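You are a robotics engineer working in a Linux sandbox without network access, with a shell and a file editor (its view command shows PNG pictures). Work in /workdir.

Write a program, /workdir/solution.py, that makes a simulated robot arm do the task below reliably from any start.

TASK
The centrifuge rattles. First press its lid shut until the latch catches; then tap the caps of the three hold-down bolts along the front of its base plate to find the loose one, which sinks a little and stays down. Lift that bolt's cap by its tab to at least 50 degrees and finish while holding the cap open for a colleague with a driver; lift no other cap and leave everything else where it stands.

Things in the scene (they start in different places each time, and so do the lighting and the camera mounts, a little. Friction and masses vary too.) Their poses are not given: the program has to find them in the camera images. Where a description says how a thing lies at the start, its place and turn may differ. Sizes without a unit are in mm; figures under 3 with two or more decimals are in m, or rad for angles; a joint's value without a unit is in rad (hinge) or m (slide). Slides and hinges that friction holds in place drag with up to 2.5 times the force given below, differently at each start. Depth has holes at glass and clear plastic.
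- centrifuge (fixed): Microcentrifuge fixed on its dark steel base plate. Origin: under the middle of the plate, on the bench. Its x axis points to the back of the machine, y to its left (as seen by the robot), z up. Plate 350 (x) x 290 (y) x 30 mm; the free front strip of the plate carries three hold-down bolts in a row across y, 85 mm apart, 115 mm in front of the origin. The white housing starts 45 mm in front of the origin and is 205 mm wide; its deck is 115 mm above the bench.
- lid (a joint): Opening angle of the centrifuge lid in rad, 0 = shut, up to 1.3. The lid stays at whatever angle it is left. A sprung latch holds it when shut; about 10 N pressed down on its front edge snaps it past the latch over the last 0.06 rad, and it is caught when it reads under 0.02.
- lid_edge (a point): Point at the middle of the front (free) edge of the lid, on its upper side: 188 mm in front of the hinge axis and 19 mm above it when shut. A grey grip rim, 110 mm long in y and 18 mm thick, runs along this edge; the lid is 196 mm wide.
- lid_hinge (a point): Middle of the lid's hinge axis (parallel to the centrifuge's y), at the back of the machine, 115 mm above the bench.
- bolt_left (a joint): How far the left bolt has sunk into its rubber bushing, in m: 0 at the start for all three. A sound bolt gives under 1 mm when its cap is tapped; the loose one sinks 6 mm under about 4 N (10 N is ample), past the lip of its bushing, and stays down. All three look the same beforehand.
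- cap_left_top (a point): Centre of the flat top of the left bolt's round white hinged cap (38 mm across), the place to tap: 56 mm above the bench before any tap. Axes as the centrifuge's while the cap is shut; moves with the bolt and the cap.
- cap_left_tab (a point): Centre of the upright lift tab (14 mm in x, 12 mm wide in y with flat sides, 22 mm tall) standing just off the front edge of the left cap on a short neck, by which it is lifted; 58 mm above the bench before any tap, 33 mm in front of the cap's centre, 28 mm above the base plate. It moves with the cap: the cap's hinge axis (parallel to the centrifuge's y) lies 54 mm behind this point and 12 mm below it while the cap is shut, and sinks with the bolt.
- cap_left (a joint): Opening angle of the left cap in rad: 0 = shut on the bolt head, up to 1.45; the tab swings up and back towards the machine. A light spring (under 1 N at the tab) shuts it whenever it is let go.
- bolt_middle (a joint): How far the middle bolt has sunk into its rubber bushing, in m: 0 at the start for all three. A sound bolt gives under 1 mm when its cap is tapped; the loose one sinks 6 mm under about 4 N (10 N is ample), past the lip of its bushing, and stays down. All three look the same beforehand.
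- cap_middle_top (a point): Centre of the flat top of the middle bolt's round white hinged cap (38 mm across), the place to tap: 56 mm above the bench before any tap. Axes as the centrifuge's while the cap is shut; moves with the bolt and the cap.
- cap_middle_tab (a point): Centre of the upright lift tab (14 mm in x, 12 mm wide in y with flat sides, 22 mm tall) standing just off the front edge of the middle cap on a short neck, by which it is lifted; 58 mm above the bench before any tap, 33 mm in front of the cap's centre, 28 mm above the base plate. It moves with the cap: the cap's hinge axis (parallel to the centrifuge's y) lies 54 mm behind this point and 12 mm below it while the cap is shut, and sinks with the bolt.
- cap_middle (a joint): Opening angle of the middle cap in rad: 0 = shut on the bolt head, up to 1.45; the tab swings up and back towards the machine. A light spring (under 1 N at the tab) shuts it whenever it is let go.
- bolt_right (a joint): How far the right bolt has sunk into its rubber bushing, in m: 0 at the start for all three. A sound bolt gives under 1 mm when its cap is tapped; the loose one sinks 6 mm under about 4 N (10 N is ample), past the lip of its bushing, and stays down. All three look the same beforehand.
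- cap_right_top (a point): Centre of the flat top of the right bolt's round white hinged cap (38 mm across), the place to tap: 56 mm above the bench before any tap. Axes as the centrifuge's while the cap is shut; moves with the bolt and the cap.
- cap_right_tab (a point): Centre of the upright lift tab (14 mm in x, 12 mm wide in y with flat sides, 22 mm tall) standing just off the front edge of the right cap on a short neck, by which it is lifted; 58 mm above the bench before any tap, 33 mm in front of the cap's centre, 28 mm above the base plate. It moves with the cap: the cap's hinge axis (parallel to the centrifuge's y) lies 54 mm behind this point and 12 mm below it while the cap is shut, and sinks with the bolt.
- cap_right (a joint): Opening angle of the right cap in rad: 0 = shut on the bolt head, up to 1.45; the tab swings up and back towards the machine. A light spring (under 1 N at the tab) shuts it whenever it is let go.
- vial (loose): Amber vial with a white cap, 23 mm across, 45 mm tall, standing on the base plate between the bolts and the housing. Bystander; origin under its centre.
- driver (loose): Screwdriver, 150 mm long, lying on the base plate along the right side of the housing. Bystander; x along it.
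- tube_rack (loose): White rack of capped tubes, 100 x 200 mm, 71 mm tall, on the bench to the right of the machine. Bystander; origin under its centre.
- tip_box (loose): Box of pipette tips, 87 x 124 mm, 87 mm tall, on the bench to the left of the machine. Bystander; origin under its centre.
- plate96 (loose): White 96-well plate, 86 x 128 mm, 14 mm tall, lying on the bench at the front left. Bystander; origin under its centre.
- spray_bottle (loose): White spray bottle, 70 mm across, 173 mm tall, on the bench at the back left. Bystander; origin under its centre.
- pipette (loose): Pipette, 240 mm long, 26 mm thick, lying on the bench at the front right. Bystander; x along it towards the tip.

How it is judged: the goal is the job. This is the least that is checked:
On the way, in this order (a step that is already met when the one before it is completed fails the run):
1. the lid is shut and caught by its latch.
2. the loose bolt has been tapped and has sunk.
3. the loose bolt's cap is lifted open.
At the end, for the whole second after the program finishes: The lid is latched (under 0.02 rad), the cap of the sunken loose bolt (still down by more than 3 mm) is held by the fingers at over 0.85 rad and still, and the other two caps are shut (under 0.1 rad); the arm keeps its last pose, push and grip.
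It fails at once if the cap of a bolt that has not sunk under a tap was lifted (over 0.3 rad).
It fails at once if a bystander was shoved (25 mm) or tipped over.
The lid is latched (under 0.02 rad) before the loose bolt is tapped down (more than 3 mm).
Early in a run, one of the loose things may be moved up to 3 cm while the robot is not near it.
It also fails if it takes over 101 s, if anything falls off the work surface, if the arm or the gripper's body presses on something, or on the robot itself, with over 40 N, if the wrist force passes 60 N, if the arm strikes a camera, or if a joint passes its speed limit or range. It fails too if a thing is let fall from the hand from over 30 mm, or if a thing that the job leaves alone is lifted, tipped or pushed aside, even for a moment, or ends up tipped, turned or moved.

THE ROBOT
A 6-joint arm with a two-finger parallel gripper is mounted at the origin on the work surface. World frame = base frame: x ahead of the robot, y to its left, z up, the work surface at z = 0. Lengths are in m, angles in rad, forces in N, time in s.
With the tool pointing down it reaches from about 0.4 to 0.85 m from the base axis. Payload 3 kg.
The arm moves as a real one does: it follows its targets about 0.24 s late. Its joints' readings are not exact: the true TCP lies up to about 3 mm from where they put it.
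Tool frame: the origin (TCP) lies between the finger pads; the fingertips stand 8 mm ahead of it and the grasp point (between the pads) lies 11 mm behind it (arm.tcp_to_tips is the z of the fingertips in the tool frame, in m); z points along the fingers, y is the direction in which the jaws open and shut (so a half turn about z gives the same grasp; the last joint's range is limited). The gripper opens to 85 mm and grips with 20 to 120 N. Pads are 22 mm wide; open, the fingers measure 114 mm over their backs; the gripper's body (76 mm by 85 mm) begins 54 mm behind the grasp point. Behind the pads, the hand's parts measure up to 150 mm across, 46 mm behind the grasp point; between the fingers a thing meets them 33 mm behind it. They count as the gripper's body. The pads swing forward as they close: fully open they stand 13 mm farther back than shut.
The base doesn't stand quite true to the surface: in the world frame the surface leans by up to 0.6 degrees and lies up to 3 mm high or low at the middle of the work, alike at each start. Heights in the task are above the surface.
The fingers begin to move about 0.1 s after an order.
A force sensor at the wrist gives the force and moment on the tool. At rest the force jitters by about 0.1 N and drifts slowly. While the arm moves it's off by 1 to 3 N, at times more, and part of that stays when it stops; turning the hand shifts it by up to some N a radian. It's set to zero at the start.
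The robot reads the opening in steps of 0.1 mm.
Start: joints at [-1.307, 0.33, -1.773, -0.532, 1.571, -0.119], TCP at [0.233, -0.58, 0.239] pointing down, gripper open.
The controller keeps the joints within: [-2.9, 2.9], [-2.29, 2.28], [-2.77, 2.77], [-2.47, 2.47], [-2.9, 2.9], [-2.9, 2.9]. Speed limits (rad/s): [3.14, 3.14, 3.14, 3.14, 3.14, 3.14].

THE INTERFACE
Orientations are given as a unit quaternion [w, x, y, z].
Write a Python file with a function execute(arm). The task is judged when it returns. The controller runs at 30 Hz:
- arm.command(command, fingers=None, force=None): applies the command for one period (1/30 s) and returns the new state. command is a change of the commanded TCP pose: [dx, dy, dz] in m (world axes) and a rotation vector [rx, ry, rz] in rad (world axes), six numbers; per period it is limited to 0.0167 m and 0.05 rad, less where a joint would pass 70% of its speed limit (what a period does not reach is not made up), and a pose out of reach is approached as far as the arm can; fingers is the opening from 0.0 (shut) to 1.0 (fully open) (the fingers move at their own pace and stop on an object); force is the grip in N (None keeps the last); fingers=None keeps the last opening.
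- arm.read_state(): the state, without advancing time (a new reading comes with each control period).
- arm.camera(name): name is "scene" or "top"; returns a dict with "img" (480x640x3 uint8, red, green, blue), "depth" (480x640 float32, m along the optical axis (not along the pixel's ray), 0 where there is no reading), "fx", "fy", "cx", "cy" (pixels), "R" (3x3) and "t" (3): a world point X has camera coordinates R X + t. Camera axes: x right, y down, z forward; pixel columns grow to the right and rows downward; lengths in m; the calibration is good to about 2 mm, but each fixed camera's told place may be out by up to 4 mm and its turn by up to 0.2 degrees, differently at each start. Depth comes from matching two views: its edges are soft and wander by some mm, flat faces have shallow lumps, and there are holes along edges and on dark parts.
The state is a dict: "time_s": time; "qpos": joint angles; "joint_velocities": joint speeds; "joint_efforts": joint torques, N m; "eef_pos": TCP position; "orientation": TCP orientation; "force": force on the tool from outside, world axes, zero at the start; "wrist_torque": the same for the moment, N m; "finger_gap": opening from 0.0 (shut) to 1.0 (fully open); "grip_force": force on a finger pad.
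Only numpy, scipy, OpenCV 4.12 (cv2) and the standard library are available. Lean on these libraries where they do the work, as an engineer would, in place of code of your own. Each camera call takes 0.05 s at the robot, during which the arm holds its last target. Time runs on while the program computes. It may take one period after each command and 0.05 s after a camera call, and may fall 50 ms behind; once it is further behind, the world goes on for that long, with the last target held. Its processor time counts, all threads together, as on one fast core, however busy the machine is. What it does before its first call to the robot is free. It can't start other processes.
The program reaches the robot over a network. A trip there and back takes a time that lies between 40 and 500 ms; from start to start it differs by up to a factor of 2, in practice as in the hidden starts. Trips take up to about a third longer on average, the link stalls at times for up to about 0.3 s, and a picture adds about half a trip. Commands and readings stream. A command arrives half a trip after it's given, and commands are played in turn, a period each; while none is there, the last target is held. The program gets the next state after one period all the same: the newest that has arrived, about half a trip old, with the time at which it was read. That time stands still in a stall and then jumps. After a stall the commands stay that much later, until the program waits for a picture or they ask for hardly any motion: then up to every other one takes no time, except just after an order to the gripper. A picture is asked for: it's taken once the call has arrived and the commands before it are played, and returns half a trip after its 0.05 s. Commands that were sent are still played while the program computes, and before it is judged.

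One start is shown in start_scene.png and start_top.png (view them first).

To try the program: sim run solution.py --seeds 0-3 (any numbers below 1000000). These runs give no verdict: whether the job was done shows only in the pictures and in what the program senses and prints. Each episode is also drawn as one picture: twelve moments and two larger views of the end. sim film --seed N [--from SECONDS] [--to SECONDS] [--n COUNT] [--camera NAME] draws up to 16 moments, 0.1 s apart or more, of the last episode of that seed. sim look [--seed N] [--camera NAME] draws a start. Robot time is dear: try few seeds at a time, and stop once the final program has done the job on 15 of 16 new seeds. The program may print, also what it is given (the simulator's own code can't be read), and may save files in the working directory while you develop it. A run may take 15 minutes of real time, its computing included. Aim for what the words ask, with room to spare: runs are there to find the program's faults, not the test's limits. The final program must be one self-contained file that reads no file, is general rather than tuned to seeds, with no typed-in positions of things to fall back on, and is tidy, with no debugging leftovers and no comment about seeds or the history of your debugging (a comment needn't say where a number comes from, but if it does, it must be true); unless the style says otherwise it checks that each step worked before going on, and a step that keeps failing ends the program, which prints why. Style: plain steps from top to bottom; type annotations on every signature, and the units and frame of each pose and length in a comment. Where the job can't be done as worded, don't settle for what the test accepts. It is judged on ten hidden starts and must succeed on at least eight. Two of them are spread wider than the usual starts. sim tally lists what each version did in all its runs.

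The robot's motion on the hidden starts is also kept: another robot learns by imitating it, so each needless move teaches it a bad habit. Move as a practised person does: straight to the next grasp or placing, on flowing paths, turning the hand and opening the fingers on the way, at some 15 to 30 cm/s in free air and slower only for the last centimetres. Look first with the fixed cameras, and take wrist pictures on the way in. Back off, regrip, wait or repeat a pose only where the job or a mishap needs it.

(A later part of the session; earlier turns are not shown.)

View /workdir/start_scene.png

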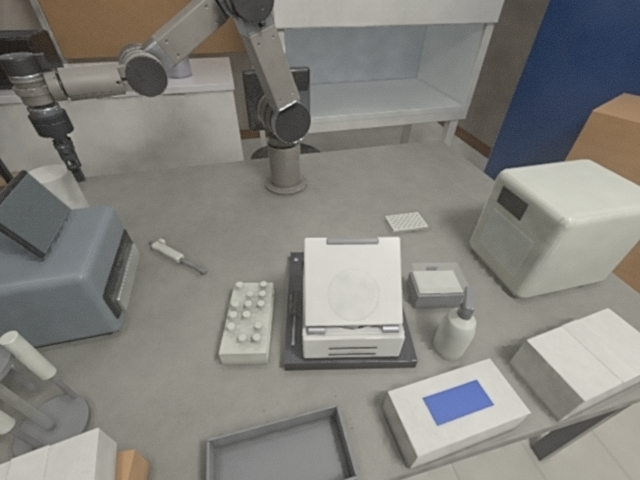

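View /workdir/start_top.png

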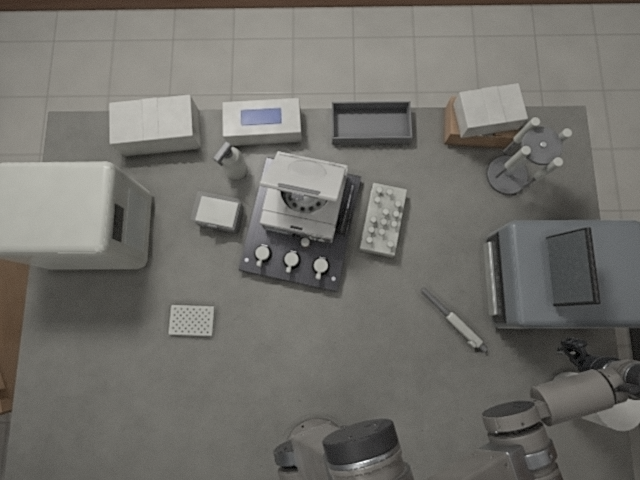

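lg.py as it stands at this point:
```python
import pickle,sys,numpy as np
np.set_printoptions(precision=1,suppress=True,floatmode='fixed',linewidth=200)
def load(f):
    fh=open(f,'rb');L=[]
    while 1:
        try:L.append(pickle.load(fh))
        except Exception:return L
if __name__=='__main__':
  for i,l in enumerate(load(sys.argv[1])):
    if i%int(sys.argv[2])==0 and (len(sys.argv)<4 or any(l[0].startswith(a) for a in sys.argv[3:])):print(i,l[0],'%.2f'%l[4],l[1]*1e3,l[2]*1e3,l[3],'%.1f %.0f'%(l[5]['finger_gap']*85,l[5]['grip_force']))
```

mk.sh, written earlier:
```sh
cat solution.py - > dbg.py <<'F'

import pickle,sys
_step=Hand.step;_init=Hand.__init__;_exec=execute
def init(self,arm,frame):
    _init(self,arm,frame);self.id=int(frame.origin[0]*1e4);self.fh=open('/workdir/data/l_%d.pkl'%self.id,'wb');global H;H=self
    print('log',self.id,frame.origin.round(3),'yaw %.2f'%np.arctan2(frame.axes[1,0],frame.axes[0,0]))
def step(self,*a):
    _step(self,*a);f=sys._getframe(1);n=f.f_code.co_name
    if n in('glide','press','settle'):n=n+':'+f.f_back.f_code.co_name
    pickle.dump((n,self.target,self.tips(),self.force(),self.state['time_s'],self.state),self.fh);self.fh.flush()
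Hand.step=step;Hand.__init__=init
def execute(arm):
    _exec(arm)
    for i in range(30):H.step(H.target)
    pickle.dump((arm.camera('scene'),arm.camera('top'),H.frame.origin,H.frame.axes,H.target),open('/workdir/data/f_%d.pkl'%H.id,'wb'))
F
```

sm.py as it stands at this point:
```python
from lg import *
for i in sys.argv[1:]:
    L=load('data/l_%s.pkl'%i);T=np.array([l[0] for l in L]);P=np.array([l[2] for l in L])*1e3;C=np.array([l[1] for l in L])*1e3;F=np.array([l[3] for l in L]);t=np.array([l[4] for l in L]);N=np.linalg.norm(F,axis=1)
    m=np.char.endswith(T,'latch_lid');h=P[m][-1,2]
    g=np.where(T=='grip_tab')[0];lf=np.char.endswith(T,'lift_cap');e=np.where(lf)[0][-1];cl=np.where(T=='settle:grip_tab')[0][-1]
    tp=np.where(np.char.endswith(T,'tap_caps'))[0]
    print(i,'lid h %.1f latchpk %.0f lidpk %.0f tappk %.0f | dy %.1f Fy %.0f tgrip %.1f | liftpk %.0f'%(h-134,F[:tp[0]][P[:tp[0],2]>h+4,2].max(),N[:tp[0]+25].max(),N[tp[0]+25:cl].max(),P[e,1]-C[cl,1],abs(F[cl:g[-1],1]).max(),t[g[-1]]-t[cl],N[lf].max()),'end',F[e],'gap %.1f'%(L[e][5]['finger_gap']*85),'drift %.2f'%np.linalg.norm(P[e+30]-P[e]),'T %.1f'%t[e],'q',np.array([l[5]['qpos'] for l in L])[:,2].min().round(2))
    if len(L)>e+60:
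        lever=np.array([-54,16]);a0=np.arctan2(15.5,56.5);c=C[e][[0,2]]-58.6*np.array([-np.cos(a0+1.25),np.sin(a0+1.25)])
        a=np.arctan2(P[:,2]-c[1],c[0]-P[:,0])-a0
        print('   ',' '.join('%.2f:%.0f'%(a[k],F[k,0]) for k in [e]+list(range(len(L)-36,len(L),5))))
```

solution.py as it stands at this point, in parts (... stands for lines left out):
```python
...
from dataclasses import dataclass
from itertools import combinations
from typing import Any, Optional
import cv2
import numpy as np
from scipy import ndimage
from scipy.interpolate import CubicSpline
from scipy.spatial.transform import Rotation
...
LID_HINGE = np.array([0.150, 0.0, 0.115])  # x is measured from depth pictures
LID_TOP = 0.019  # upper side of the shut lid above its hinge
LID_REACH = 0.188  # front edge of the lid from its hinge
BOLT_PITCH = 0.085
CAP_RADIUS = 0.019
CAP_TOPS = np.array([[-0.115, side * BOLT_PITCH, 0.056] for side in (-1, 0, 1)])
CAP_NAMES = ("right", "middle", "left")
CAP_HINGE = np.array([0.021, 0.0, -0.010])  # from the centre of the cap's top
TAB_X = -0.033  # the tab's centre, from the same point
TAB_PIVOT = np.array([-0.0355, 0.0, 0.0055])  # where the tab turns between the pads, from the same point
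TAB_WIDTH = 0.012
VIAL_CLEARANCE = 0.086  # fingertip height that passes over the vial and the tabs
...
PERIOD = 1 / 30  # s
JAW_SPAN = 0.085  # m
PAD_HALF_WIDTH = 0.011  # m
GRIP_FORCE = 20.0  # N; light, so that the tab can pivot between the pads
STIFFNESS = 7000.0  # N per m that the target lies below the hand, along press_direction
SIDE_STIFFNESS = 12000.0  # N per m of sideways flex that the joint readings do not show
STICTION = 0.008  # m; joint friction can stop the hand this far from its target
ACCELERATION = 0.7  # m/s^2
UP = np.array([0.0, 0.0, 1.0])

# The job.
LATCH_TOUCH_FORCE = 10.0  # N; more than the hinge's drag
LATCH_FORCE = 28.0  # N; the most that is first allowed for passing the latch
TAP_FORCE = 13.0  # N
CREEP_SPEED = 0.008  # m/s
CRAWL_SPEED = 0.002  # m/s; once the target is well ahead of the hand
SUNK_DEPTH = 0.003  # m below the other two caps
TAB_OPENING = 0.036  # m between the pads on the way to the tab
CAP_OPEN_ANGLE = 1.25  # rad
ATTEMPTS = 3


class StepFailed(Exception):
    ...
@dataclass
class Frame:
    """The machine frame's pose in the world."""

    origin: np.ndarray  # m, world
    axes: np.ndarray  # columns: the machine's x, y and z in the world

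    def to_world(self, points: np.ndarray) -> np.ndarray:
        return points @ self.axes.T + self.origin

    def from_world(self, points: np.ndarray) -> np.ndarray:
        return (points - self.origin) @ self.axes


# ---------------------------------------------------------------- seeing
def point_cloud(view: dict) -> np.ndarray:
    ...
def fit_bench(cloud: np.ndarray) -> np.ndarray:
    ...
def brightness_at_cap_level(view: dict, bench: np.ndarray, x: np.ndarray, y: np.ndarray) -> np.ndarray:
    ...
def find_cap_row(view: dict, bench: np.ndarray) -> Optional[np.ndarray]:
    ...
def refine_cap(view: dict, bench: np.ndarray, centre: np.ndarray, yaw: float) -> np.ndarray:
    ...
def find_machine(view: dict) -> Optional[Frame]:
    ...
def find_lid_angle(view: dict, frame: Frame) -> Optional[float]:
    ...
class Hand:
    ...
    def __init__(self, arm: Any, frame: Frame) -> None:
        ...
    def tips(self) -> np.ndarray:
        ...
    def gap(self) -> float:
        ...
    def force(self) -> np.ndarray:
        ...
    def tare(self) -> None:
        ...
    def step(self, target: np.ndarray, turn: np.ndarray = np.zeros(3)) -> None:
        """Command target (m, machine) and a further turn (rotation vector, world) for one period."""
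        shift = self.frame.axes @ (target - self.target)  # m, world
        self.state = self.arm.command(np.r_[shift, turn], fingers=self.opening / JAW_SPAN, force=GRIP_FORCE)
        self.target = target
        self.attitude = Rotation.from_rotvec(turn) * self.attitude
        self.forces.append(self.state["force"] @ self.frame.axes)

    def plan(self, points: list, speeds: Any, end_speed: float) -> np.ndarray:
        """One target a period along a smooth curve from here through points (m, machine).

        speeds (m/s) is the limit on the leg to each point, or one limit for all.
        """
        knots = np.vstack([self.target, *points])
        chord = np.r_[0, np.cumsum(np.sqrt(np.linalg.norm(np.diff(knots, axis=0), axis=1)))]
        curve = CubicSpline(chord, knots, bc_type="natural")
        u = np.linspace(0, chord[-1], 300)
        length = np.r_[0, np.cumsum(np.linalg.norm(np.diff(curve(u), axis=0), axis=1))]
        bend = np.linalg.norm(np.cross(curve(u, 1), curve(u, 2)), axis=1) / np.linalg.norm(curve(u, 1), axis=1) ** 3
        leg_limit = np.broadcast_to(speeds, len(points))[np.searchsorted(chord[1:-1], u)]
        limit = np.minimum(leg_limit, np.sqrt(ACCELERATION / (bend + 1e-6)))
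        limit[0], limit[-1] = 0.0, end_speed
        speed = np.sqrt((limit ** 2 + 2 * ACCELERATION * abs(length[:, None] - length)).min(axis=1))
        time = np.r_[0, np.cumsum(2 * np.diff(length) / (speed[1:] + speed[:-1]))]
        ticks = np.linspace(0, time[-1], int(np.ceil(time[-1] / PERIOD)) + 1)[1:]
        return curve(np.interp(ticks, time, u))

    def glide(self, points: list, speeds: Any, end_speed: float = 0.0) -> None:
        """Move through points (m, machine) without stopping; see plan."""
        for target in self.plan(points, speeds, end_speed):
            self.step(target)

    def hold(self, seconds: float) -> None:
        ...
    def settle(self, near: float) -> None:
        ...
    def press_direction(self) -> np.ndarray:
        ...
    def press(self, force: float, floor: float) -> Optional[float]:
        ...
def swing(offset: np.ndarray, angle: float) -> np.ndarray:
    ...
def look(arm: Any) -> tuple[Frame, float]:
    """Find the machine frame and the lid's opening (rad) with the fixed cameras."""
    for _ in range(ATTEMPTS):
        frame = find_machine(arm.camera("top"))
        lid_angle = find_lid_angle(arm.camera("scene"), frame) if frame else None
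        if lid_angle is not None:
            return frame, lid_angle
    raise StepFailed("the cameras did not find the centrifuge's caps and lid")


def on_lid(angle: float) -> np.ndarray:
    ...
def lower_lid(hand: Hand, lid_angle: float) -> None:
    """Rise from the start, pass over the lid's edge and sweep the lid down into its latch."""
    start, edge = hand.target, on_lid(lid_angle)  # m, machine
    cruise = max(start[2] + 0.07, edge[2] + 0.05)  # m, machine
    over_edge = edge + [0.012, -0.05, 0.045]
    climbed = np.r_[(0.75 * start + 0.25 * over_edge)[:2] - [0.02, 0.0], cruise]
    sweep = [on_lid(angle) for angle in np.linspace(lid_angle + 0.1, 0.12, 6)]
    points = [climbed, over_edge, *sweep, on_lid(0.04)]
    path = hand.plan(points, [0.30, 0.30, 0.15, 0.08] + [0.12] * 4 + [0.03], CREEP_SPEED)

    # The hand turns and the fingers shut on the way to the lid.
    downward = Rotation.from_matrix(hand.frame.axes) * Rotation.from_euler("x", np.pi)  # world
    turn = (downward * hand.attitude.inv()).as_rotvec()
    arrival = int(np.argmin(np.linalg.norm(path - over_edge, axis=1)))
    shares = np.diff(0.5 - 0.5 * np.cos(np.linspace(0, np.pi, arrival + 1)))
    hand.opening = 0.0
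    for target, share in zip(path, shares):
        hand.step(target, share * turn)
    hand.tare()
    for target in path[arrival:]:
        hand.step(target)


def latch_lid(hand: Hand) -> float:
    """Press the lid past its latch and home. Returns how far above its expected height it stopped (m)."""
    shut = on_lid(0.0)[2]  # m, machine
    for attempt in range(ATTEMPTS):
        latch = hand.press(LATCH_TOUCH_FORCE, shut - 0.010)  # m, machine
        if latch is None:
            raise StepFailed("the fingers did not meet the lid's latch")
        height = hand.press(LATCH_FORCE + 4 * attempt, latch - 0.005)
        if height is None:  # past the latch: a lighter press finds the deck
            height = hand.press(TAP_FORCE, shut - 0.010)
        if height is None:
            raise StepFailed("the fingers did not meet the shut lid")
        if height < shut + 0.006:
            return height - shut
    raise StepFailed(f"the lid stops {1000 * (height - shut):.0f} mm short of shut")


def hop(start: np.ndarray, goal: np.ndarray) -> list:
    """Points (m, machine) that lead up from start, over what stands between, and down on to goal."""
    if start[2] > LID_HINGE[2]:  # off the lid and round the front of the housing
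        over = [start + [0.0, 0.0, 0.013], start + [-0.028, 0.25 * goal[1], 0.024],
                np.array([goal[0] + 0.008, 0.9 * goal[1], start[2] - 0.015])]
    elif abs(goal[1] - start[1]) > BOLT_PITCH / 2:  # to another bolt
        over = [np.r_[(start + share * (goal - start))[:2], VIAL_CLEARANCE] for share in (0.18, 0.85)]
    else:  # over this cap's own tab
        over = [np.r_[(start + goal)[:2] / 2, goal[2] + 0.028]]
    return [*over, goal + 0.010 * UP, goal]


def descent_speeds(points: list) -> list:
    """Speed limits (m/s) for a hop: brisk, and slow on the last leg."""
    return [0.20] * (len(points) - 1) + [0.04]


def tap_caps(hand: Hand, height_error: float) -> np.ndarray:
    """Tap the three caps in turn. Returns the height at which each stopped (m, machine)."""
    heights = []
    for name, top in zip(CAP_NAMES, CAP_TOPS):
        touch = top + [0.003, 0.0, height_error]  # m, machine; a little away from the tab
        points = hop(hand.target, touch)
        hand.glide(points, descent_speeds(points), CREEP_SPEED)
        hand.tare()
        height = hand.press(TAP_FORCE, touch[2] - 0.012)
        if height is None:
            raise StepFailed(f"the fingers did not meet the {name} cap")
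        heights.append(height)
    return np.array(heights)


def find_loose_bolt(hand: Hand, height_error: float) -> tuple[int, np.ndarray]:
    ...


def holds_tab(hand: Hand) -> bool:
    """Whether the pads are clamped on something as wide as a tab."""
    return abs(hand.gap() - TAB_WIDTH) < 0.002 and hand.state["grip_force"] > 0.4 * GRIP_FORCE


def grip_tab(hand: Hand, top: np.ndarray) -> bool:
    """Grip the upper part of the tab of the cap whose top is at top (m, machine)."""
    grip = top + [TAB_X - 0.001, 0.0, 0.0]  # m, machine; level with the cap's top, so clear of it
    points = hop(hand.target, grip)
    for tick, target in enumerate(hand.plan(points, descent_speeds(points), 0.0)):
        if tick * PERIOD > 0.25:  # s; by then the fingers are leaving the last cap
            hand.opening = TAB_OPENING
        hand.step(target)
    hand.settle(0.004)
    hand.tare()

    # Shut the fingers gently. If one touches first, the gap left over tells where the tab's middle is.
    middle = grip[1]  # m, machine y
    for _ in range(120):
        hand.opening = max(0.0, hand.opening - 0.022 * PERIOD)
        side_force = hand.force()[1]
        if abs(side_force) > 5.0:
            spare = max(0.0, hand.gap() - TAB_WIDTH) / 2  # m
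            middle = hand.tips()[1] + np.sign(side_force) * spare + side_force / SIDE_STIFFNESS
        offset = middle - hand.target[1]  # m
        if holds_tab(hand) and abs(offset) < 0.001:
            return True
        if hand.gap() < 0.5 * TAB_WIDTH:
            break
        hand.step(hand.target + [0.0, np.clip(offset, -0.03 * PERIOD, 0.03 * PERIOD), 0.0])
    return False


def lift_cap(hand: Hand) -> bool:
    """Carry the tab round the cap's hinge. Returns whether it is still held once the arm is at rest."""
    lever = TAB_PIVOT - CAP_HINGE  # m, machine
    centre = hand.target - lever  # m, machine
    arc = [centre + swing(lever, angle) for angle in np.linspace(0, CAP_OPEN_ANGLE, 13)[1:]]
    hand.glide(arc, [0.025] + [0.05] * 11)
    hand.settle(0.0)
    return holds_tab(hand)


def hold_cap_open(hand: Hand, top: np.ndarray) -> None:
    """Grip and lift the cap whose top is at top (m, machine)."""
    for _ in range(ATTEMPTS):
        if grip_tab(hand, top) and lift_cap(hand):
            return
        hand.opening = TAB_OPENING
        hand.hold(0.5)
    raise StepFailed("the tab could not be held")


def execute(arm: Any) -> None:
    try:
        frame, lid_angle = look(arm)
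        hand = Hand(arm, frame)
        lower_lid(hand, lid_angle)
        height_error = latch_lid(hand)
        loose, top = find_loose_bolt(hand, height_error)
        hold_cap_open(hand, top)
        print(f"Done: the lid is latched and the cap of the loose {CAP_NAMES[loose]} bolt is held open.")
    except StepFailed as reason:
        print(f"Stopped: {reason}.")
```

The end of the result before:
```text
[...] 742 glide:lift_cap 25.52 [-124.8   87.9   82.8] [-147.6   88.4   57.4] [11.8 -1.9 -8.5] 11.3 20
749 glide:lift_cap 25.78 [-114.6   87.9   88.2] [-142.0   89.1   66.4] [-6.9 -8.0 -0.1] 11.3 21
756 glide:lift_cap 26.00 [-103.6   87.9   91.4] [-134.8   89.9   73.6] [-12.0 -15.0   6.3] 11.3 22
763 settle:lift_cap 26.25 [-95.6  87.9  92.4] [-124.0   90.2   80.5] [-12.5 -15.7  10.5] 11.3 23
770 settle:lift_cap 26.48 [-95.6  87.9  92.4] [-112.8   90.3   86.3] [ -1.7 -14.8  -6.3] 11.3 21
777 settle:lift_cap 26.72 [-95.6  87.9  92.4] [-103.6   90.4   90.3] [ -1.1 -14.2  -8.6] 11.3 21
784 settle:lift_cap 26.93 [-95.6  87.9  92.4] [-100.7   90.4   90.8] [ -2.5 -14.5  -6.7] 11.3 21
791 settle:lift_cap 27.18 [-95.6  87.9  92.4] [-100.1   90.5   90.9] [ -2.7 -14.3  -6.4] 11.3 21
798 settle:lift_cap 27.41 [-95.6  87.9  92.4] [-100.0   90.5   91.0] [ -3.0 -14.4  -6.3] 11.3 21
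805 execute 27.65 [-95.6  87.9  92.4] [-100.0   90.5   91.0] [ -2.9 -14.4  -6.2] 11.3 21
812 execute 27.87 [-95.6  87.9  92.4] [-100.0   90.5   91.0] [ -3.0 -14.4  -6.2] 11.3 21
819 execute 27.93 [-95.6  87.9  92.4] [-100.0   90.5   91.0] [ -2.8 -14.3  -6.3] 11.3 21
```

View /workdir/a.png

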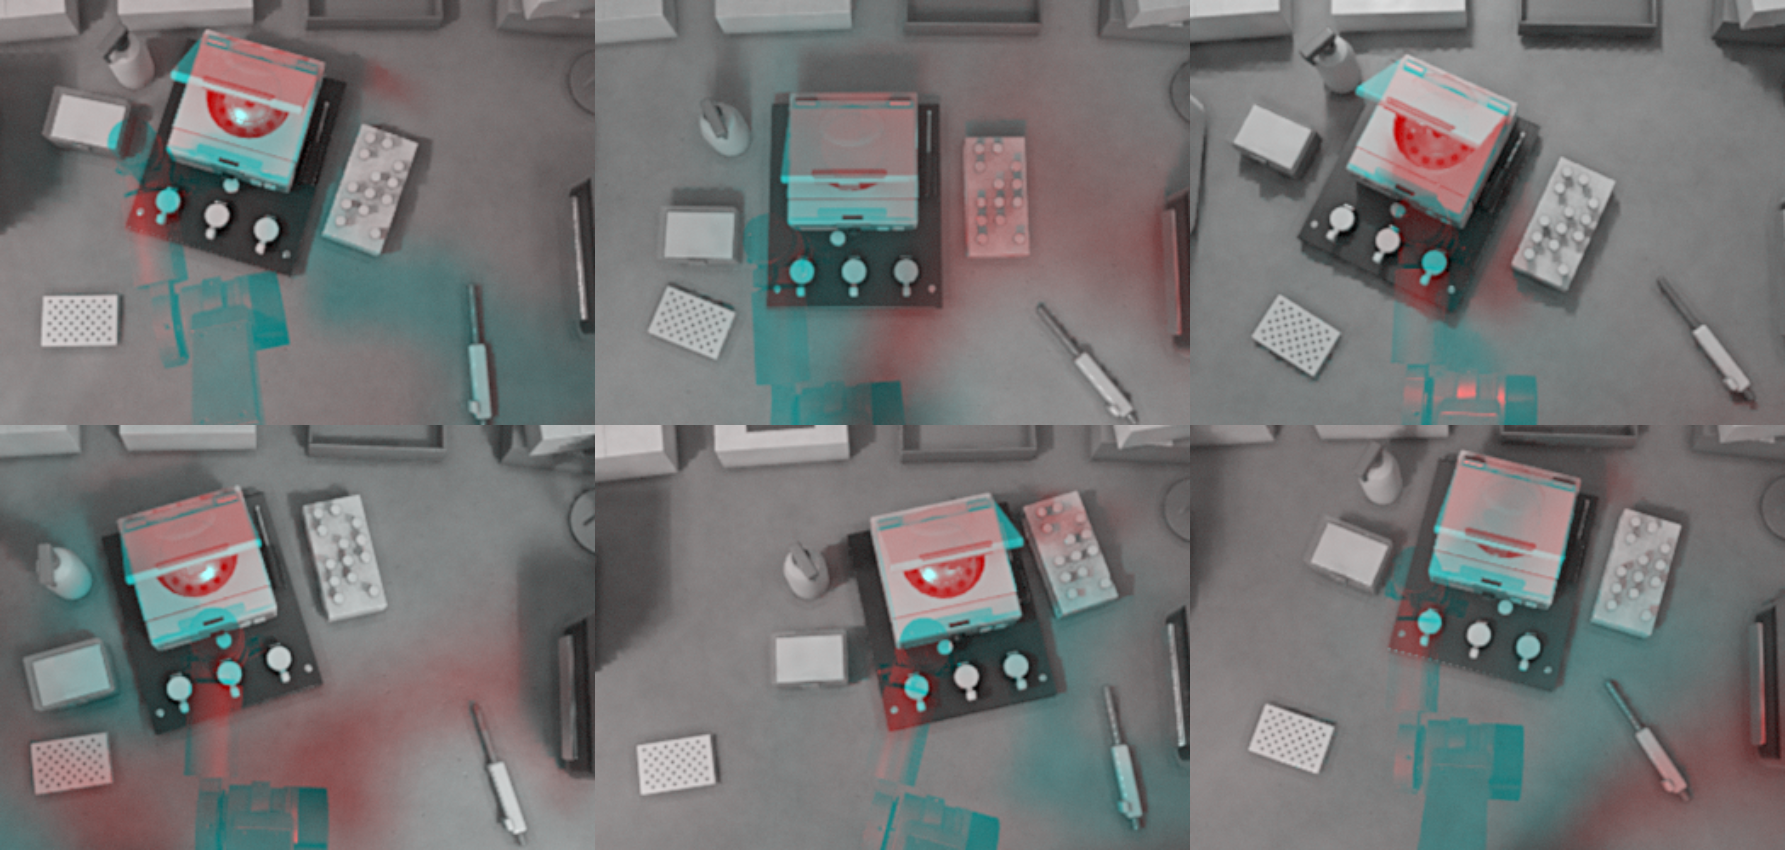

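```bash
cd /workdir; python3 - <<'E'
s=open('solution.py').read()
def R(a,b):
    global s
    assert a in s,a
    s=s.replace(a,b)
R("over = [np.r_[(start + goal)[:2] / 2, goal[2] + 0.028]]","over = [np.r_[(start + share * (goal - start))[:2], goal[2] + rise]\n                for share, rise in ((0.1, 0.018), (0.6, 0.027))]")
R("tick * PERIOD > 0.25","tick * PERIOD > 0.2")
R("CRAWL_SPEED = 0.002","CRAWL_SPEED = 0.003")
R("speeds: Any","speeds: list[float]");R("points: list,","points: list[np.ndarray],")
R("goal: np.ndarray) -> list:","goal: np.ndarray) -> list[np.ndarray]:");R("def descent_speeds(points: list) -> list:","def descent_speeds(points: list[np.ndarray]) -> list[float]:")
R("speeds (m/s) is the limit on the leg to each point, or one limit for all.","speeds (m/s) holds the limit on the leg to each point; the curve ends at end_speed (m/s).")
R("np.broadcast_to(speeds, len(points))","np.array(speeds)")
R("""    for _ in range(ATTEMPTS):
        if grip_tab(hand, top) and""","""    for attempt in range(ATTEMPTS):
        if grip_tab(hand, top + 0.001 * attempt * UP) and""")
R("        return points @ self.axes.T + self.origin\n",'')
R("    def to_world(self, points: np.ndarray) -> np.ndarray:\n\n","")
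R("        return (points - self.origin)",'        """Points (m, world) in the machine frame (m)."""\n        return (points - self.origin)')
R("    over_edge = edge + [0.012, -0.05, 0.045]\n","    over_edge = edge + [0.012, -0.05, 0.045]  # m, machine\n")
R("- [0.02, 0.0], cruise]\n","- [0.02, 0.0], cruise]  # m, machine\n")
R("0.12, 6)]\n","0.12, 6)]  # m, machine\n")
R("latch - 0.005)\n","latch - 0.005)  # m, machine\n")
R("touch[2] - 0.012)\n","touch[2] - 0.012)  # m, machine\n")
R('''Returns the height at which each stopped (m, machine)."""''','''Returns the height at which each stopped (m, machine).

    height_error (m) is how far above its expected height the shut lid was felt.
    """''')
R("def execute(arm: Any) -> None:\n",'def execute(arm: Any) -> None:\n    """Do the job, or print why it had to stop."""\n')
open('solution.py','w').write(s)
E
sed -n 20,75p solution.py; sim run solution.py --seeds 100-107 | grep -v drawn
```

```text
LID_HINGE = np.array([0.150, 0.0, 0.115])  # x is measured from depth pictures
LID_TOP = 0.019  # upper side of the shut lid above its hinge
LID_REACH = 0.188  # front edge of the lid from its hinge
BOLT_PITCH = 0.085
CAP_RADIUS = 0.019
CAP_TOPS = np.array([[-0.115, side * BOLT_PITCH, 0.056] for side in (-1, 0, 1)])
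CAP_NAMES = ("right", "middle", "left")
CAP_HINGE = np.array([0.021, 0.0, -0.010])  # from the centre of the cap's top
TAB_X = -0.033  # the tab's centre, from the same point
TAB_PIVOT = np.array([-0.0355, 0.0, 0.0055])  # where the tab turns between the pads, from the same point
TAB_WIDTH = 0.012
VIAL_CLEARANCE = 0.086  # fingertip height that passes over the vial and the tabs

# The robot.
PERIOD = 1 / 30  # s
JAW_SPAN = 0.085  # m
PAD_HALF_WIDTH = 0.011  # m
GRIP_FORCE = 20.0  # N; light, so that the tab can pivot between the pads
STIFFNESS = 7000.0  # N per m that the target lies below the hand, along press_direction
SIDE_STIFFNESS = 12000.0  # N per m of sideways flex that the joint readings do not show
STICTION = 0.008  # m; joint friction can stop the hand this far from its target
ACCELERATION = 0.7  # m/s^2
UP = np.array([0.0, 0.0, 1.0])

# The job.
LATCH_TOUCH_FORCE = 10.0  # N; more than the hinge's drag
LATCH_FORCE = 28.0  # N; the most that is first allowed for passing the latch
TAP_FORCE = 13.0  # N
CREEP_SPEED = 0.008  # m/s
CRAWL_SPEED = 0.003  # m/s; once the target is well ahead of the hand
SUNK_DEPTH = 0.003  # m below the other two caps
TAB_OPENING = 0.036  # m between the pads on the way to the tab
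CAP_OPEN_ANGLE = 1.25  # rad
ATTEMPTS = 3


class StepFailed(Exception):
    """A step did not work; the message says why."""


@dataclass
class Frame:
    """The machine frame's pose in the world."""

    origin: np.ndarray  # m, world
    axes: np.ndarray  # columns: the machine's x, y and z in the world

    def from_world(self, points: np.ndarray) -> np.ndarray:
        """Points (m, world) in the machine frame (m)."""
        return (points - self.origin) @ self.axes


# ---------------------------------------------------------------- seeing


def point_cloud(view: dict) -> np.ndarray:
seed 100: ran (27.97 s, 0.66 s of it while the program computed)
  peaks (forces smoothed over 0.04 s; joint_speed as a share of its limit): {'wrist_N': 30.08, 'joint_speed': 0.22}
  printed:
    Tapped heights of the right, middle and left cap (mm): [52.6 52.7 46.8]
    Done: the lid is latched and the cap of the loose left bolt is held open.
seed 101: ran (25.7 s, 0.56 s of it while the program computed)
  peaks (forces smoothed over 0.04 s; joint_speed as a share of its limit): {'wrist_N': 29.27, 'joint_speed': 0.19}
  printed:
    Tapped heights of the right, middle and left cap (mm): [60.3 60.4 54.5]
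    Done: the lid is latched and the cap of the loose left bolt is held open.
seed 102: ran (28.2 s, 0.53 s of it while the program computed)
  peaks (forces smoothed over 0.04 s; joint_speed as a share of its limit): {'wrist_N': 27.54, 'joint_speed': 0.22}
  printed:
    Tapped heights of the right, middle and left cap (mm): [47.  52.8 52.6]
    Done: the lid is latched and the cap of the loose right bolt is held open.
seed 103: ran (24.87 s, 0.47 s of it while the program computed)
  peaks (forces smoothed over 0.04 s; joint_speed as a share of its limit): {'wrist_N': 29.49, 'joint_speed': 0.21}
  printed:
    Tapped heights of the right, middle and left cap (mm): [57.2 56.9 50.7]
    Done: the lid is latched and the cap of the loose left bolt is held open.
seed 104: ran (24.02 s)
  peaks (forces smoothed over 0.04 s; joint_speed as a share of its limit): {'wrist_N': 28.91, 'joint_speed': 0.21}
  printed:
    Tapped heights of the right, middle and left cap (mm): [59.7 53.6 59.6]
    Done: the lid is latched and the cap of the loose middle bolt is held open.
seed 105: ran (25.77 s, 0.33 s of it while the program computed)
  peaks (forces smoothed over 0.04 s; joint_speed as a share of its limit): {'wrist_N': 37.27, 'joint_speed': 0.26}
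  printed:
    Tapped heights of the right, middle and left cap (mm): [51.2 56.9 56.5]
    Done: the lid is latched and the cap of the loose right bolt is held open.
seed 106: ran (25.28 s, 0.12 s of it while the program computed)
  peaks (forces smoothed over 0.04 s; joint_speed as a share of its limit): {'wrist_N': 42.78, 'joint_speed': 0.17}
  printed:
    Tapped heights of the right, middle and left cap (mm): [51. 57. 57.]
    Done: the lid is latched and the cap of the loose right bolt is held open.
seed 107: ran (24.52 s)
  peaks (forces smoothed over 0.04 s; joint_speed as a share of its limit): {'wrist_N': 30.54, 'joint_speed': 0.19}
  printed:
    Tapped heights of the right, middle and left cap (mm): [57.  51.4 57.6]
    Done: the lid is latched and the cap of the loose middle bolt is held open.
8 run
```

```bash
cd /workdir; python3 - <<'E'
s=open('solution.py').read()
a="        if height < shut + 0.006:\n"
assert a in s
s=s.replace(a,"""        # Having felt the latch's stroke, allow more for the errors of the camera and the arm.
        tolerance = 0.009 if latch - height > 0.0065 else 0.005  # m
        if height < shut + tolerance:
""")
open('solution.py','w').write(s)
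E
sh mk.sh 1; sim run dbg.py --seeds 106 | tee o.txt | grep -v drawn; I=$(awk '/ log /{print $2}' o.txt); python3 sm.py $I;python3 lg.py data/l_$I.pkl 4 grip glide:lift settle:lift | tail -40
```

```text
seed 106: ran (30.5 s)
  peaks (forces smoothed over 0.04 s; joint_speed as a share of its limit): {'wrist_N': 44.14, 'joint_speed': 0.17}
  printed:
    lid 0.68
    log 6274 [ 0.627 -0.11  -0.002] yaw 0.09
    Tapped heights of the right, middle and left cap (mm): [51. 57. 57.]
    Done: the lid is latched and the cap of the loose right bolt is held open.
1 run
6274 lid h 1.6 latchpk 23 lidpk 27 tappk 29 | dy 1.4 Fy 23 tgrip 1.3 | liftpk 44 end [ -2.6  17.6 -10.8] gap 11.4 drift 0.01 T 23.8 q -2.34
    1.22:-3 1.44:-4 1.46:-4 1.48:-4 1.50:-4 1.51:-4 1.53:-5 1.55:-7 1.57:-10
524 grip_tab 18.09 [-123.0   45.8   89.4] [-112.6   84.8   56.6] [-5.4 -0.1 26.3] 0.0 13
528 grip_tab 18.23 [-128.1   20.2   94.1] [-112.7   84.8   56.5] [-4.6 -0.3 28.2] 0.0 14
532 grip_tab 18.34 [-133.3   -5.8   95.1] [-112.7   84.9   57.0] [-0.7 -0.1 19.0] 0.0 5
536 grip_tab 18.51 [-138.4  -31.8   93.0] [-116.6   80.2   64.9] [-0.3  1.5 -1.1] 10.7 0
540 grip_tab 18.64 [-143.5  -57.1   86.9] [-121.1   65.8   75.5] [-0.6  0.3 -0.2] 30.7 0
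544 grip_tab 18.77 [-147.5  -77.6   74.1] [-126.6   45.3   82.9] [-0.2  2.7 -0.2] 36.0 0
548 grip_tab 18.90 [-148.9  -84.7   62.8] [-130.7   22.8   87.2] [-1.3  0.8  0.4] 36.0 0
552 grip_tab 19.04 [-149.1  -85.6   57.4] [-135.3   -4.2   89.9] [-0.6  0.8 -0.1] 36.0 0
556 grip_tab 19.10 [-149.0  -85.1   52.4] [-136.6  -15.6   91.2] [0.0 0.7 1.2] 36.0 0
576 grip_tab 19.84 [-149.0  -85.0   52.0] [-149.2  -84.3   54.4] [ 0.5 -0.0  0.5] 36.0 0
580 grip_tab 19.98 [-149.0  -85.0   52.0] [-149.1  -84.9   53.2] [0.4 0.6 0.9] 36.0 0
584 grip_tab 20.09 [-149.0  -85.0   52.0] [-149.1  -85.1   52.8] [0.2 0.6 0.7] 35.5 0
588 grip_tab 20.24 [-149.0  -85.0   52.0] [-149.1  -85.2   52.6] [0.3 0.4 0.6] 32.1 0
592 grip_tab 20.35 [-149.0  -85.0   52.0] [-149.1  -85.2   52.6] [0.3 0.5 0.5] 29.9 0
596 grip_tab 20.50 [-149.0  -85.0   52.0] [-149.0  -85.3   52.6] [0.3 0.5 0.6] 26.7 0
600 grip_tab 20.63 [-149.0  -85.0   52.0] [-149.0  -85.3   52.6] [0.3 0.4 0.5] 23.7 0
604 grip_tab 20.76 [-149.0  -85.0   52.0] [-149.0  -85.3   52.6] [0.3 0.5 0.5] 20.8 0
608 grip_tab 20.90 [-149.0  -85.0   52.0] [-149.0  -85.0   52.5] [-3.6  8.2  2.5] 17.9 4
612 grip_tab 21.02 [-149.0  -81.4   52.0] [-148.8  -84.7   52.4] [-12.1  19.8   6.3] 15.1 10
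616 glide:lift_cap 21.18 [-148.6  -81.5   53.1] [-148.6  -84.2   52.4] [-20.9  30.5  10.6] 12.4 16
620 glide:lift_cap 21.28 [-147.6  -81.5   56.3] [-148.5  -84.1   52.3] [-25.2  34.4  12.6] 11.6 20
624 glide:lift_cap 21.44 [-145.9  -81.5   60.6] [-148.5  -84.1   52.4] [-25.1  34.4  12.5] 11.6 20
628 glide:lift_cap 21.53 [-142.8  -81.5   66.5] [-148.5  -84.1   52.3] [-25.2  34.3  12.6] 11.6 20
632 glide:lift_cap 21.69 [-139.1  -81.5   71.9] [-148.7  -83.9   52.8] [-19.1  32.4   8.3] 11.5 20
636 glide:lift_cap 21.84 [-134.9  -81.5   76.9] [-148.2  -82.8   55.9] [ 3.2 17.5 -5.5] 11.4 19
640 glide:lift_cap 21.98 [-130.1  -81.5   81.4] [-145.9  -82.9   60.6] [-3.0 16.8 -3.1] 11.4 20
644 glide:lift_cap 22.09 [-124.8  -81.5   85.4] [-143.2  -83.0   65.1] [-7.7 17.0 -0.2] 11.4 20
648 glide:lift_cap 22.23 [-119.1  -81.5   88.7] [-139.4  -83.1   70.1] [-10.8  18.0   3.4] 11.4 21
652 glide:lift_cap 22.38 [-113.1  -81.5   91.3] [-134.1  -83.3   75.5] [-11.7  18.6   6.4] 11.4 21
656 glide:lift_cap 22.51 [-106.8  -81.5   93.3] [-128.9  -83.4   79.8] [-12.1  19.6   8.4] 11.4 21
660 glide:lift_cap 22.63 [-100.4  -81.5   94.5] [-123.5  -83.6   83.3] [-11.6  19.8   9.7] 11.4 22
664 glide:lift_cap 22.77 [-95.6 -81.5  95.0] [-117.4  -83.7   86.5] [-10.3  19.7  11.3] 11.4 22
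668 settle:lift_cap 22.90 [-95.6 -81.5  95.0] [-111.2  -83.6   89.5] [-4.8 18.9 -0.2] 11.4 20
672 settle:lift_cap 23.04 [-95.6 -81.5  95.0] [-104.4  -83.6   93.1] [ -0.3  17.8 -12.9] 11.4 19
676 settle:lift_cap 23.13 [-95.6 -81.5  95.0] [-101.2  -83.6   94.0] [ -1.2  17.6 -12.4] 11.4 19
680 settle:lift_cap 23.31 [-95.6 -81.5  95.0] [-98.3 -83.6  94.6] [ -2.5  17.8 -11.1] 11.4 19
684 settle:lift_cap 23.44 [-95.6 -81.5  95.0] [-97.6 -83.6  94.7] [ -2.6  17.8 -11.1] 11.4 19
688 settle:lift_cap 23.57 [-95.6 -81.5  95.0] [-97.3 -83.6  94.7] [ -2.5  17.8 -11.1] 11.4 19
692 settle:lift_cap 23.70 [-95.6 -81.5  95.0] [-97.2 -83.6  94.8] [ -2.7  17.7 -10.8] 11.4 19
696 settle:lift_cap 23.83 [-95.6 -81.5  95.0] [-97.2 -83.6  94.8] [ -2.6  17.6 -10.8] 11.4 19
```

```bash
cd /workdir; python3 - <<'E'
s=open('solution.py').read()
a=s.index("    hand.settle(0.004)\n");b=s.index("def lift_cap")
s=s[:a]+'''    hand.settle(0.004)
    centre_on_tab(hand)
    hand.opening = 0.0
    for _ in range(45):
        hand.step(hand.target)
        if holds_tab(hand):
            return True
    return False


'''+s[b:]
s=s.replace("def grip_tab(",'''def centre_on_tab(hand: Hand) -> None:
    """Narrow the fingers slowly. If one touches early, the gap left over shows how far to move over."""
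    hand.tare()
    for opening in np.arange(TAB_OPENING - 0.008, 0.0, -0.013 * PERIOD):  # m
        hand.opening = opening
        hand.step(hand.target)
        spare = (hand.gap() - TAB_WIDTH) / 2  # m
        side_force = hand.force()[1]
        if spare < 0.001:
            return
        if abs(side_force) > 4.0:
            middle = hand.tips()[1] + np.sign(side_force) * spare + side_force / SIDE_STIFFNESS  # m, machine y
            hand.opening = hand.gap()
            hand.glide([np.array([hand.target[0], middle, hand.target[2]])], [0.04])
            hand.hold(0.4)
            return


def grip_tab(''')
open('solution.py','w').write(s)
s=open('sm.py').read().replace("abs(F[cl:g[-1],1]).max()","N[cl:g[-1]].max()");open('sm.py','w').write(s)
E
sh mk.sh 0; (sim run dbg.py --seeds 106; sim run dbg.py --seeds 6-7) | tee o.txt | grep -v drawn;python3 sm.py $(awk '/ log /{print $2}' o.txt); for I in 6274 6026; do python3 lg.py data/l_$I.pkl 4 centre glide:cen hold grip glide:lift settle:lift | tail -37; done
```

```text
seed 106: ran (27.51 s)
  peaks (forces smoothed over 0.04 s; joint_speed as a share of its limit): {'wrist_N': 35.29, 'joint_speed': 0.17}
  printed:
    lid 0.68
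    log 6274 [ 0.627 -0.11  -0.002] yaw 0.09
    Tapped heights of the right, middle and left cap (mm): [51. 57. 57.]
    Done: the lid is latched and the cap of the loose right bolt is held open.
1 run
seed 6: ran (27.78 s)
  peaks (forces smoothed over 0.04 s; joint_speed as a share of its limit): {'wrist_N': 32.65, 'joint_speed': 0.25}
  printed:
    lid 0.60
    log 5710 [ 0.571  0.03  -0.001] yaw 0.01
    Tapped heights of the right, middle and left cap (mm): [57.  57.4 51.7]
    Done: the lid is latched and the cap of the loose left bolt is held open.
seed 7: ran (32.21 s)
  peaks (forces smoothed over 0.04 s; joint_speed as a share of its limit): {'wrist_N': 39.53, 'joint_speed': 0.26}
  printed:
    lid 0.88
    log 6026 [0.603 0.109 0.004] yaw -0.41
    Tapped heights of the right, middle and left cap (mm): [47.9 54.  54. ]
    Done: the lid is latched and the cap of the loose right bolt is held open.
2 run
6274 lid h 1.6 latchpk 23 lidpk 27 tappk 29 | dy 1.7 Fy 26 tgrip 2.0 | liftpk 37 end [ -3.1  15.6 -10.6] gap 11.3 drift 0.05 T 24.4 q -2.34
5710 lid h 2.0 latchpk 21 lidpk 28 tappk 33 | dy 5.7 Fy 14 tgrip 2.3 | liftpk 22 end [ -2.2  -9.8 -16.1] gap 11.1 drift 0.00 T 24.5 q -2.57
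6026 lid h -1.7 latchpk 17 lidpk 23 tappk 39 | dy 5.0 Fy 21 tgrip 2.2 | liftpk 22 end [-3.2  2.0  5.4] gap 11.3 drift 0.00 T 28.7 q -2.55
552 grip_tab 19.04 [-149.1  -85.6   57.4] [-135.3   -4.2   89.9] [-0.6  0.8 -0.1] 36.0 0
556 grip_tab 19.10 [-149.0  -85.1   52.4] [-136.6  -15.6   91.2] [0.0 0.7 1.2] 36.0 0
576 centre_on_tab 19.84 [-149.0  -85.0   52.0] [-149.2  -84.3   54.4] [ 0.5 -0.0  0.5] 36.0 0
580 centre_on_tab 19.98 [-149.0  -85.0   52.0] [-149.1  -84.9   53.2] [0.4 0.6 0.9] 36.0 0
584 centre_on_tab 20.09 [-149.0  -85.0   52.0] [-149.1  -85.1   52.8] [0.2 0.6 0.6] 33.6 0
588 centre_on_tab 20.24 [-149.0  -85.0   52.0] [-149.1  -85.2   52.6] [0.3 0.4 0.6] 26.1 0
592 centre_on_tab 20.35 [-149.0  -85.0   52.0] [-149.1  -85.2   52.6] [0.3 0.5 0.5] 24.8 0
596 centre_on_tab 20.50 [-149.0  -85.0   52.0] [-149.0  -85.3   52.6] [0.3 0.5 0.6] 22.9 0
600 centre_on_tab 20.63 [-149.0  -85.0   52.0] [-149.0  -85.3   52.6] [0.3 0.4 0.5] 21.1 0
604 centre_on_tab 20.76 [-149.0  -85.0   52.0] [-149.0  -85.2   52.5] [-0.2  1.8  0.7] 19.5 1
608 glide:centre_on_tab 20.90 [-149.0  -83.8   52.0] [-149.0  -85.0   52.5] [-4.1  9.4  2.8] 17.7 5
612 hold:centre_on_tab 21.02 [-149.0  -81.3   52.0] [-148.9  -84.8   52.5] [-9.4 16.2  5.1] 16.2 8
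616 hold:centre_on_tab 21.18 [-149.0  -81.3   52.0] [-148.8  -84.7   52.5] [-13.0  18.6   6.8] 16.2 7
620 hold:centre_on_tab 21.28 [-149.0  -81.3   52.0] [-148.7  -84.8   52.5] [-1.7  2.5  1.0] 18.6 1
624 grip_tab 21.44 [-149.0  -81.3   52.0] [-148.3  -85.1   53.1] [-4.5  5.5  1.1] 18.6 3
628 grip_tab 21.53 [-149.0  -81.3   52.0] [-148.3  -85.1   53.2] [-5.1  6.1  1.4] 18.6 3
632 grip_tab 21.69 [-149.0  -81.3   52.0] [-148.2  -85.1   53.2] [-6.0  6.6  1.5] 18.6 3
636 glide:lift_cap 21.84 [-148.6  -81.3   53.1] [-148.4  -83.9   52.7] [-17.8  31.9   7.7] 11.4 22
640 glide:lift_cap 21.98 [-147.6  -81.3   56.3] [-148.4  -83.9   52.7] [-16.5  31.1   7.8] 11.4 22
644 glide:lift_cap 22.09 [-145.9  -81.3   60.6] [-148.4  -83.9   52.7] [-16.5  31.0   7.8] 11.4 22
648 glide:lift_cap 22.23 [-142.8  -81.3   66.5] [-148.4  -83.9   52.6] [-16.5  31.1   7.8] 11.4 22
652 glide:lift_cap 22.38 [-139.1  -81.3   71.9] [-148.6  -83.2   53.2] [-3.5 24.3  1.3] 11.4 20
656 glide:lift_cap 22.51 [-134.9  -81.3   76.9] [-147.8  -82.6   56.4] [ 8.3 14.1 -7.2] 11.4 19
660 glide:lift_cap 22.63 [-130.1  -81.3   81.4] [-145.9  -82.6   60.6] [ 2.1 14.1 -5.3] 11.4 20
664 glide:lift_cap 22.77 [-124.8  -81.3   85.4] [-142.9  -82.7   65.6] [-4.1 14.1 -1.4] 11.4 20
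668 glide:lift_cap 22.90 [-119.1  -81.3   88.7] [-139.1  -82.8   70.6] [-9.1 15.3  2.0] 11.4 20
672 glide:lift_cap 23.04 [-113.1  -81.3   91.3] [-134.2  -83.0   75.6] [-11.1  15.8   4.9] 11.4 21
676 glide:lift_cap 23.13 [-106.8  -81.3   93.3] [-130.7  -83.1   78.6] [-11.7  16.4   7.0] 11.4 21
680 glide:lift_cap 23.31 [-100.4  -81.3   94.5] [-123.2  -83.3   83.6] [-11.9  17.1   9.7] 11.4 22
684 glide:lift_cap 23.44 [-95.6 -81.3  95.0] [-117.1  -83.4   86.7] [-10.2  17.7  11.2] 11.4 22
688 settle:lift_cap 23.57 [-95.6 -81.3  95.0] [-111.3  -83.4   89.6] [-4.3 16.5 -0.2] 11.4 21
692 settle:lift_cap 23.70 [-95.6 -81.3  95.0] [-104.9  -83.3   93.0] [ -1.0  15.9 -11.3] 11.3 19
696 settle:lift_cap 23.83 [-95.6 -81.3  95.0] [-100.4  -83.3   94.2] [ -1.5  15.4 -11.7] 11.3 19
700 settle:lift_cap 23.98 [-95.6 -81.3  95.0] [-98.3 -83.3  94.7] [ -2.3  15.8 -10.9] 11.3 19
704 settle:lift_cap 24.07 [-95.6 -81.3  95.0] [-97.8 -83.3  94.8] [ -2.6  15.9 -10.6] 11.3 19
708 settle:lift_cap 24.23 [-95.6 -81.3  95.0] [-97.4 -83.3  94.8] [ -2.9  15.7 -10.7] 11.3 19
712 settle:lift_cap 24.36 [-95.6 -81.3  95.0] [-97.3 -83.3  94.8] [ -3.0  15.7 -10.7] 11.3 19
688 centre_on_tab 23.95 [-149.0  -85.0   48.9] [-148.8  -85.4   49.5] [ 0.2 -0.1 -0.5] 23.9 0
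692 centre_on_tab 24.02 [-149.0  -85.0   48.9] [-148.9  -85.3   49.5] [ 0.0 -0.0 -0.4] 23.3 0
696 centre_on_tab 24.22 [-149.0  -85.0   48.9] [-149.0  -84.7   49.7] [ 2.0  4.9 -0.7] 20.7 3
700 glide:centre_on_tab 24.32 [-149.0  -81.2   48.9] [-149.0  -84.4   49.8] [ 3.9 10.1 -1.2] 19.5 5
704 hold:centre_on_tab 24.49 [-149.0  -79.9   48.9] [-149.1  -83.8   49.9] [ 5.7 14.5 -2.4] 17.2 8
708 hold:centre_on_tab 24.57 [-149.0  -79.9   48.9] [-149.1  -83.6   50.0] [ 7.5 18.1 -2.9] 16.2 10
712 hold:centre_on_tab 24.75 [-149.0  -79.9   48.9] [-149.2  -83.6   50.0] [ 0.0 -0.3  0.0] 20.7 0
716 grip_tab 24.88 [-149.0  -79.9   48.9] [-149.0  -84.1   50.0] [-0.5  0.6  0.3] 20.7 0
720 grip_tab 24.99 [-149.0  -79.9   48.9] [-149.4  -83.6   49.1] [ 0.5 -0.2  0.1] 20.7 0
724 grip_tab 25.16 [-149.0  -79.9   48.9] [-149.1  -81.6   49.3] [ 0.2 -0.3  0.1] 20.7 0
728 grip_tab 25.28 [-149.0  -79.9   48.9] [-149.0  -80.8   49.4] [ 0.2 -0.0  0.2] 20.2 0
732 glide:lift_cap 25.42 [-148.6  -79.9   50.1] [-149.0  -80.1   49.5] [-1.2  5.5  0.8] 11.3 24
736 glide:lift_cap 25.53 [-147.6  -79.9   53.2] [-149.0  -80.0   49.6] [-0.7  3.6  0.6] 11.3 24
740 glide:lift_cap 25.70 [-145.9  -79.9   57.6] [-149.1  -80.0   49.5] [-1.1  3.4  0.9] 11.3 24
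744 glide:lift_cap 25.82 [-142.8  -79.9   63.4] [-149.1  -80.0   49.4] [-1.2  3.9  1.9] 11.3 24
748 glide:lift_cap 25.94 [-139.1  -79.9   68.9] [-149.4  -80.1   48.7] [-0.1  5.7  6.0] 11.3 25
752 glide:lift_cap 26.07 [-134.9  -79.9   73.9] [-149.2  -80.0   49.7] [ 4.8  5.7 -0.4] 11.3 24
756 glide:lift_cap 26.22 [-130.1  -79.9   78.4] [-148.2  -79.9   53.3] [ 9.5  3.9 -9.2] 11.3 23
760 glide:lift_cap 26.32 [-124.8  -79.9   82.3] [-146.7  -79.6   57.0] [ 8.1  1.0 -8.9] 11.3 23
764 glide:lift_cap 26.49 [-119.1  -79.9   85.6] [-143.7  -79.2   63.0] [ 5.5 -3.2 -8.8] 11.3 23
768 glide:lift_cap 26.62 [-113.1  -79.9   88.3] [-140.1  -79.3   67.9] [-1.8 -3.1 -4.2] 11.3 23
772 glide:lift_cap 26.75 [-106.8  -79.9   90.2] [-133.9  -79.5   74.5] [-4.0 -1.3 -2.6] 11.3 23
776 glide:lift_cap 26.89 [-100.4  -79.9   91.5] [-127.2  -79.8   80.2] [-1.0  1.3 -5.6] 11.3 23
780 glide:lift_cap 27.00 [-95.6 -79.9  91.9] [-122.4  -79.9   83.4] [-0.1  2.1 -8.5] 11.3 22
784 settle:lift_cap 27.15 [-95.6 -79.9  91.9] [-115.7  -80.1   87.0] [-0.3  2.6 -8.4] 11.3 22
788 settle:lift_cap 27.24 [-95.6 -79.9  91.9] [-111.4  -80.1   88.7] [-1.1  3.0 -8.5] 11.3 22
792 settle:lift_cap 27.43 [-95.6 -79.9  91.9] [-102.6  -80.1   91.9] [ -2.0   2.7 -10.2] 11.3 21
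796 settle:lift_cap 27.55 [-95.6 -79.9  91.9] [-98.4 -80.1  93.4] [ -1.5   3.4 -17.2] 11.1 20
800 settle:lift_cap 27.65 [-95.6 -79.9  91.9] [-96.8 -80.1  94.1] [ -1.3   3.6 -21.4] 11.1 20
804 settle:lift_cap 27.78 [-95.6 -79.9  91.9] [-95.5 -79.9  94.1] [ -2.8   2.2 -14.0] 11.1 21
808 settle:lift_cap 27.95 [-95.6 -79.9  91.9] [-94.8 -79.8  93.9] [-3.3  1.2 -5.9] 11.3 22
812 settle:lift_cap 28.03 [-95.6 -79.9  91.9] [-94.7 -79.8  93.8] [-3.8  1.0 -1.6] 11.3 22
816 settle:lift_cap 28.16 [-95.6 -79.9  91.9] [-94.8 -79.9  93.5] [-4.0  1.0  1.2] 11.3 22
820 settle:lift_cap 28.32 [-95.6 -79.9  91.9] [-94.8 -79.9  93.3] [-3.7  1.3  2.9] 11.3 22
824 settle:lift_cap 28.48 [-95.6 -79.9  91.9] [-95.0 -80.0  93.0] [-3.4  1.4  4.6] 11.3 23
828 settle:lift_cap 28.59 [-95.6 -79.9  91.9] [-95.1 -80.0  93.0] [-3.0  2.0  5.4] 11.3 23
832 settle:lift_cap 28.73 [-95.6 -79.9  91.9] [-95.1 -80.0  93.0] [-3.2  2.0  5.4] 11.3 23
```

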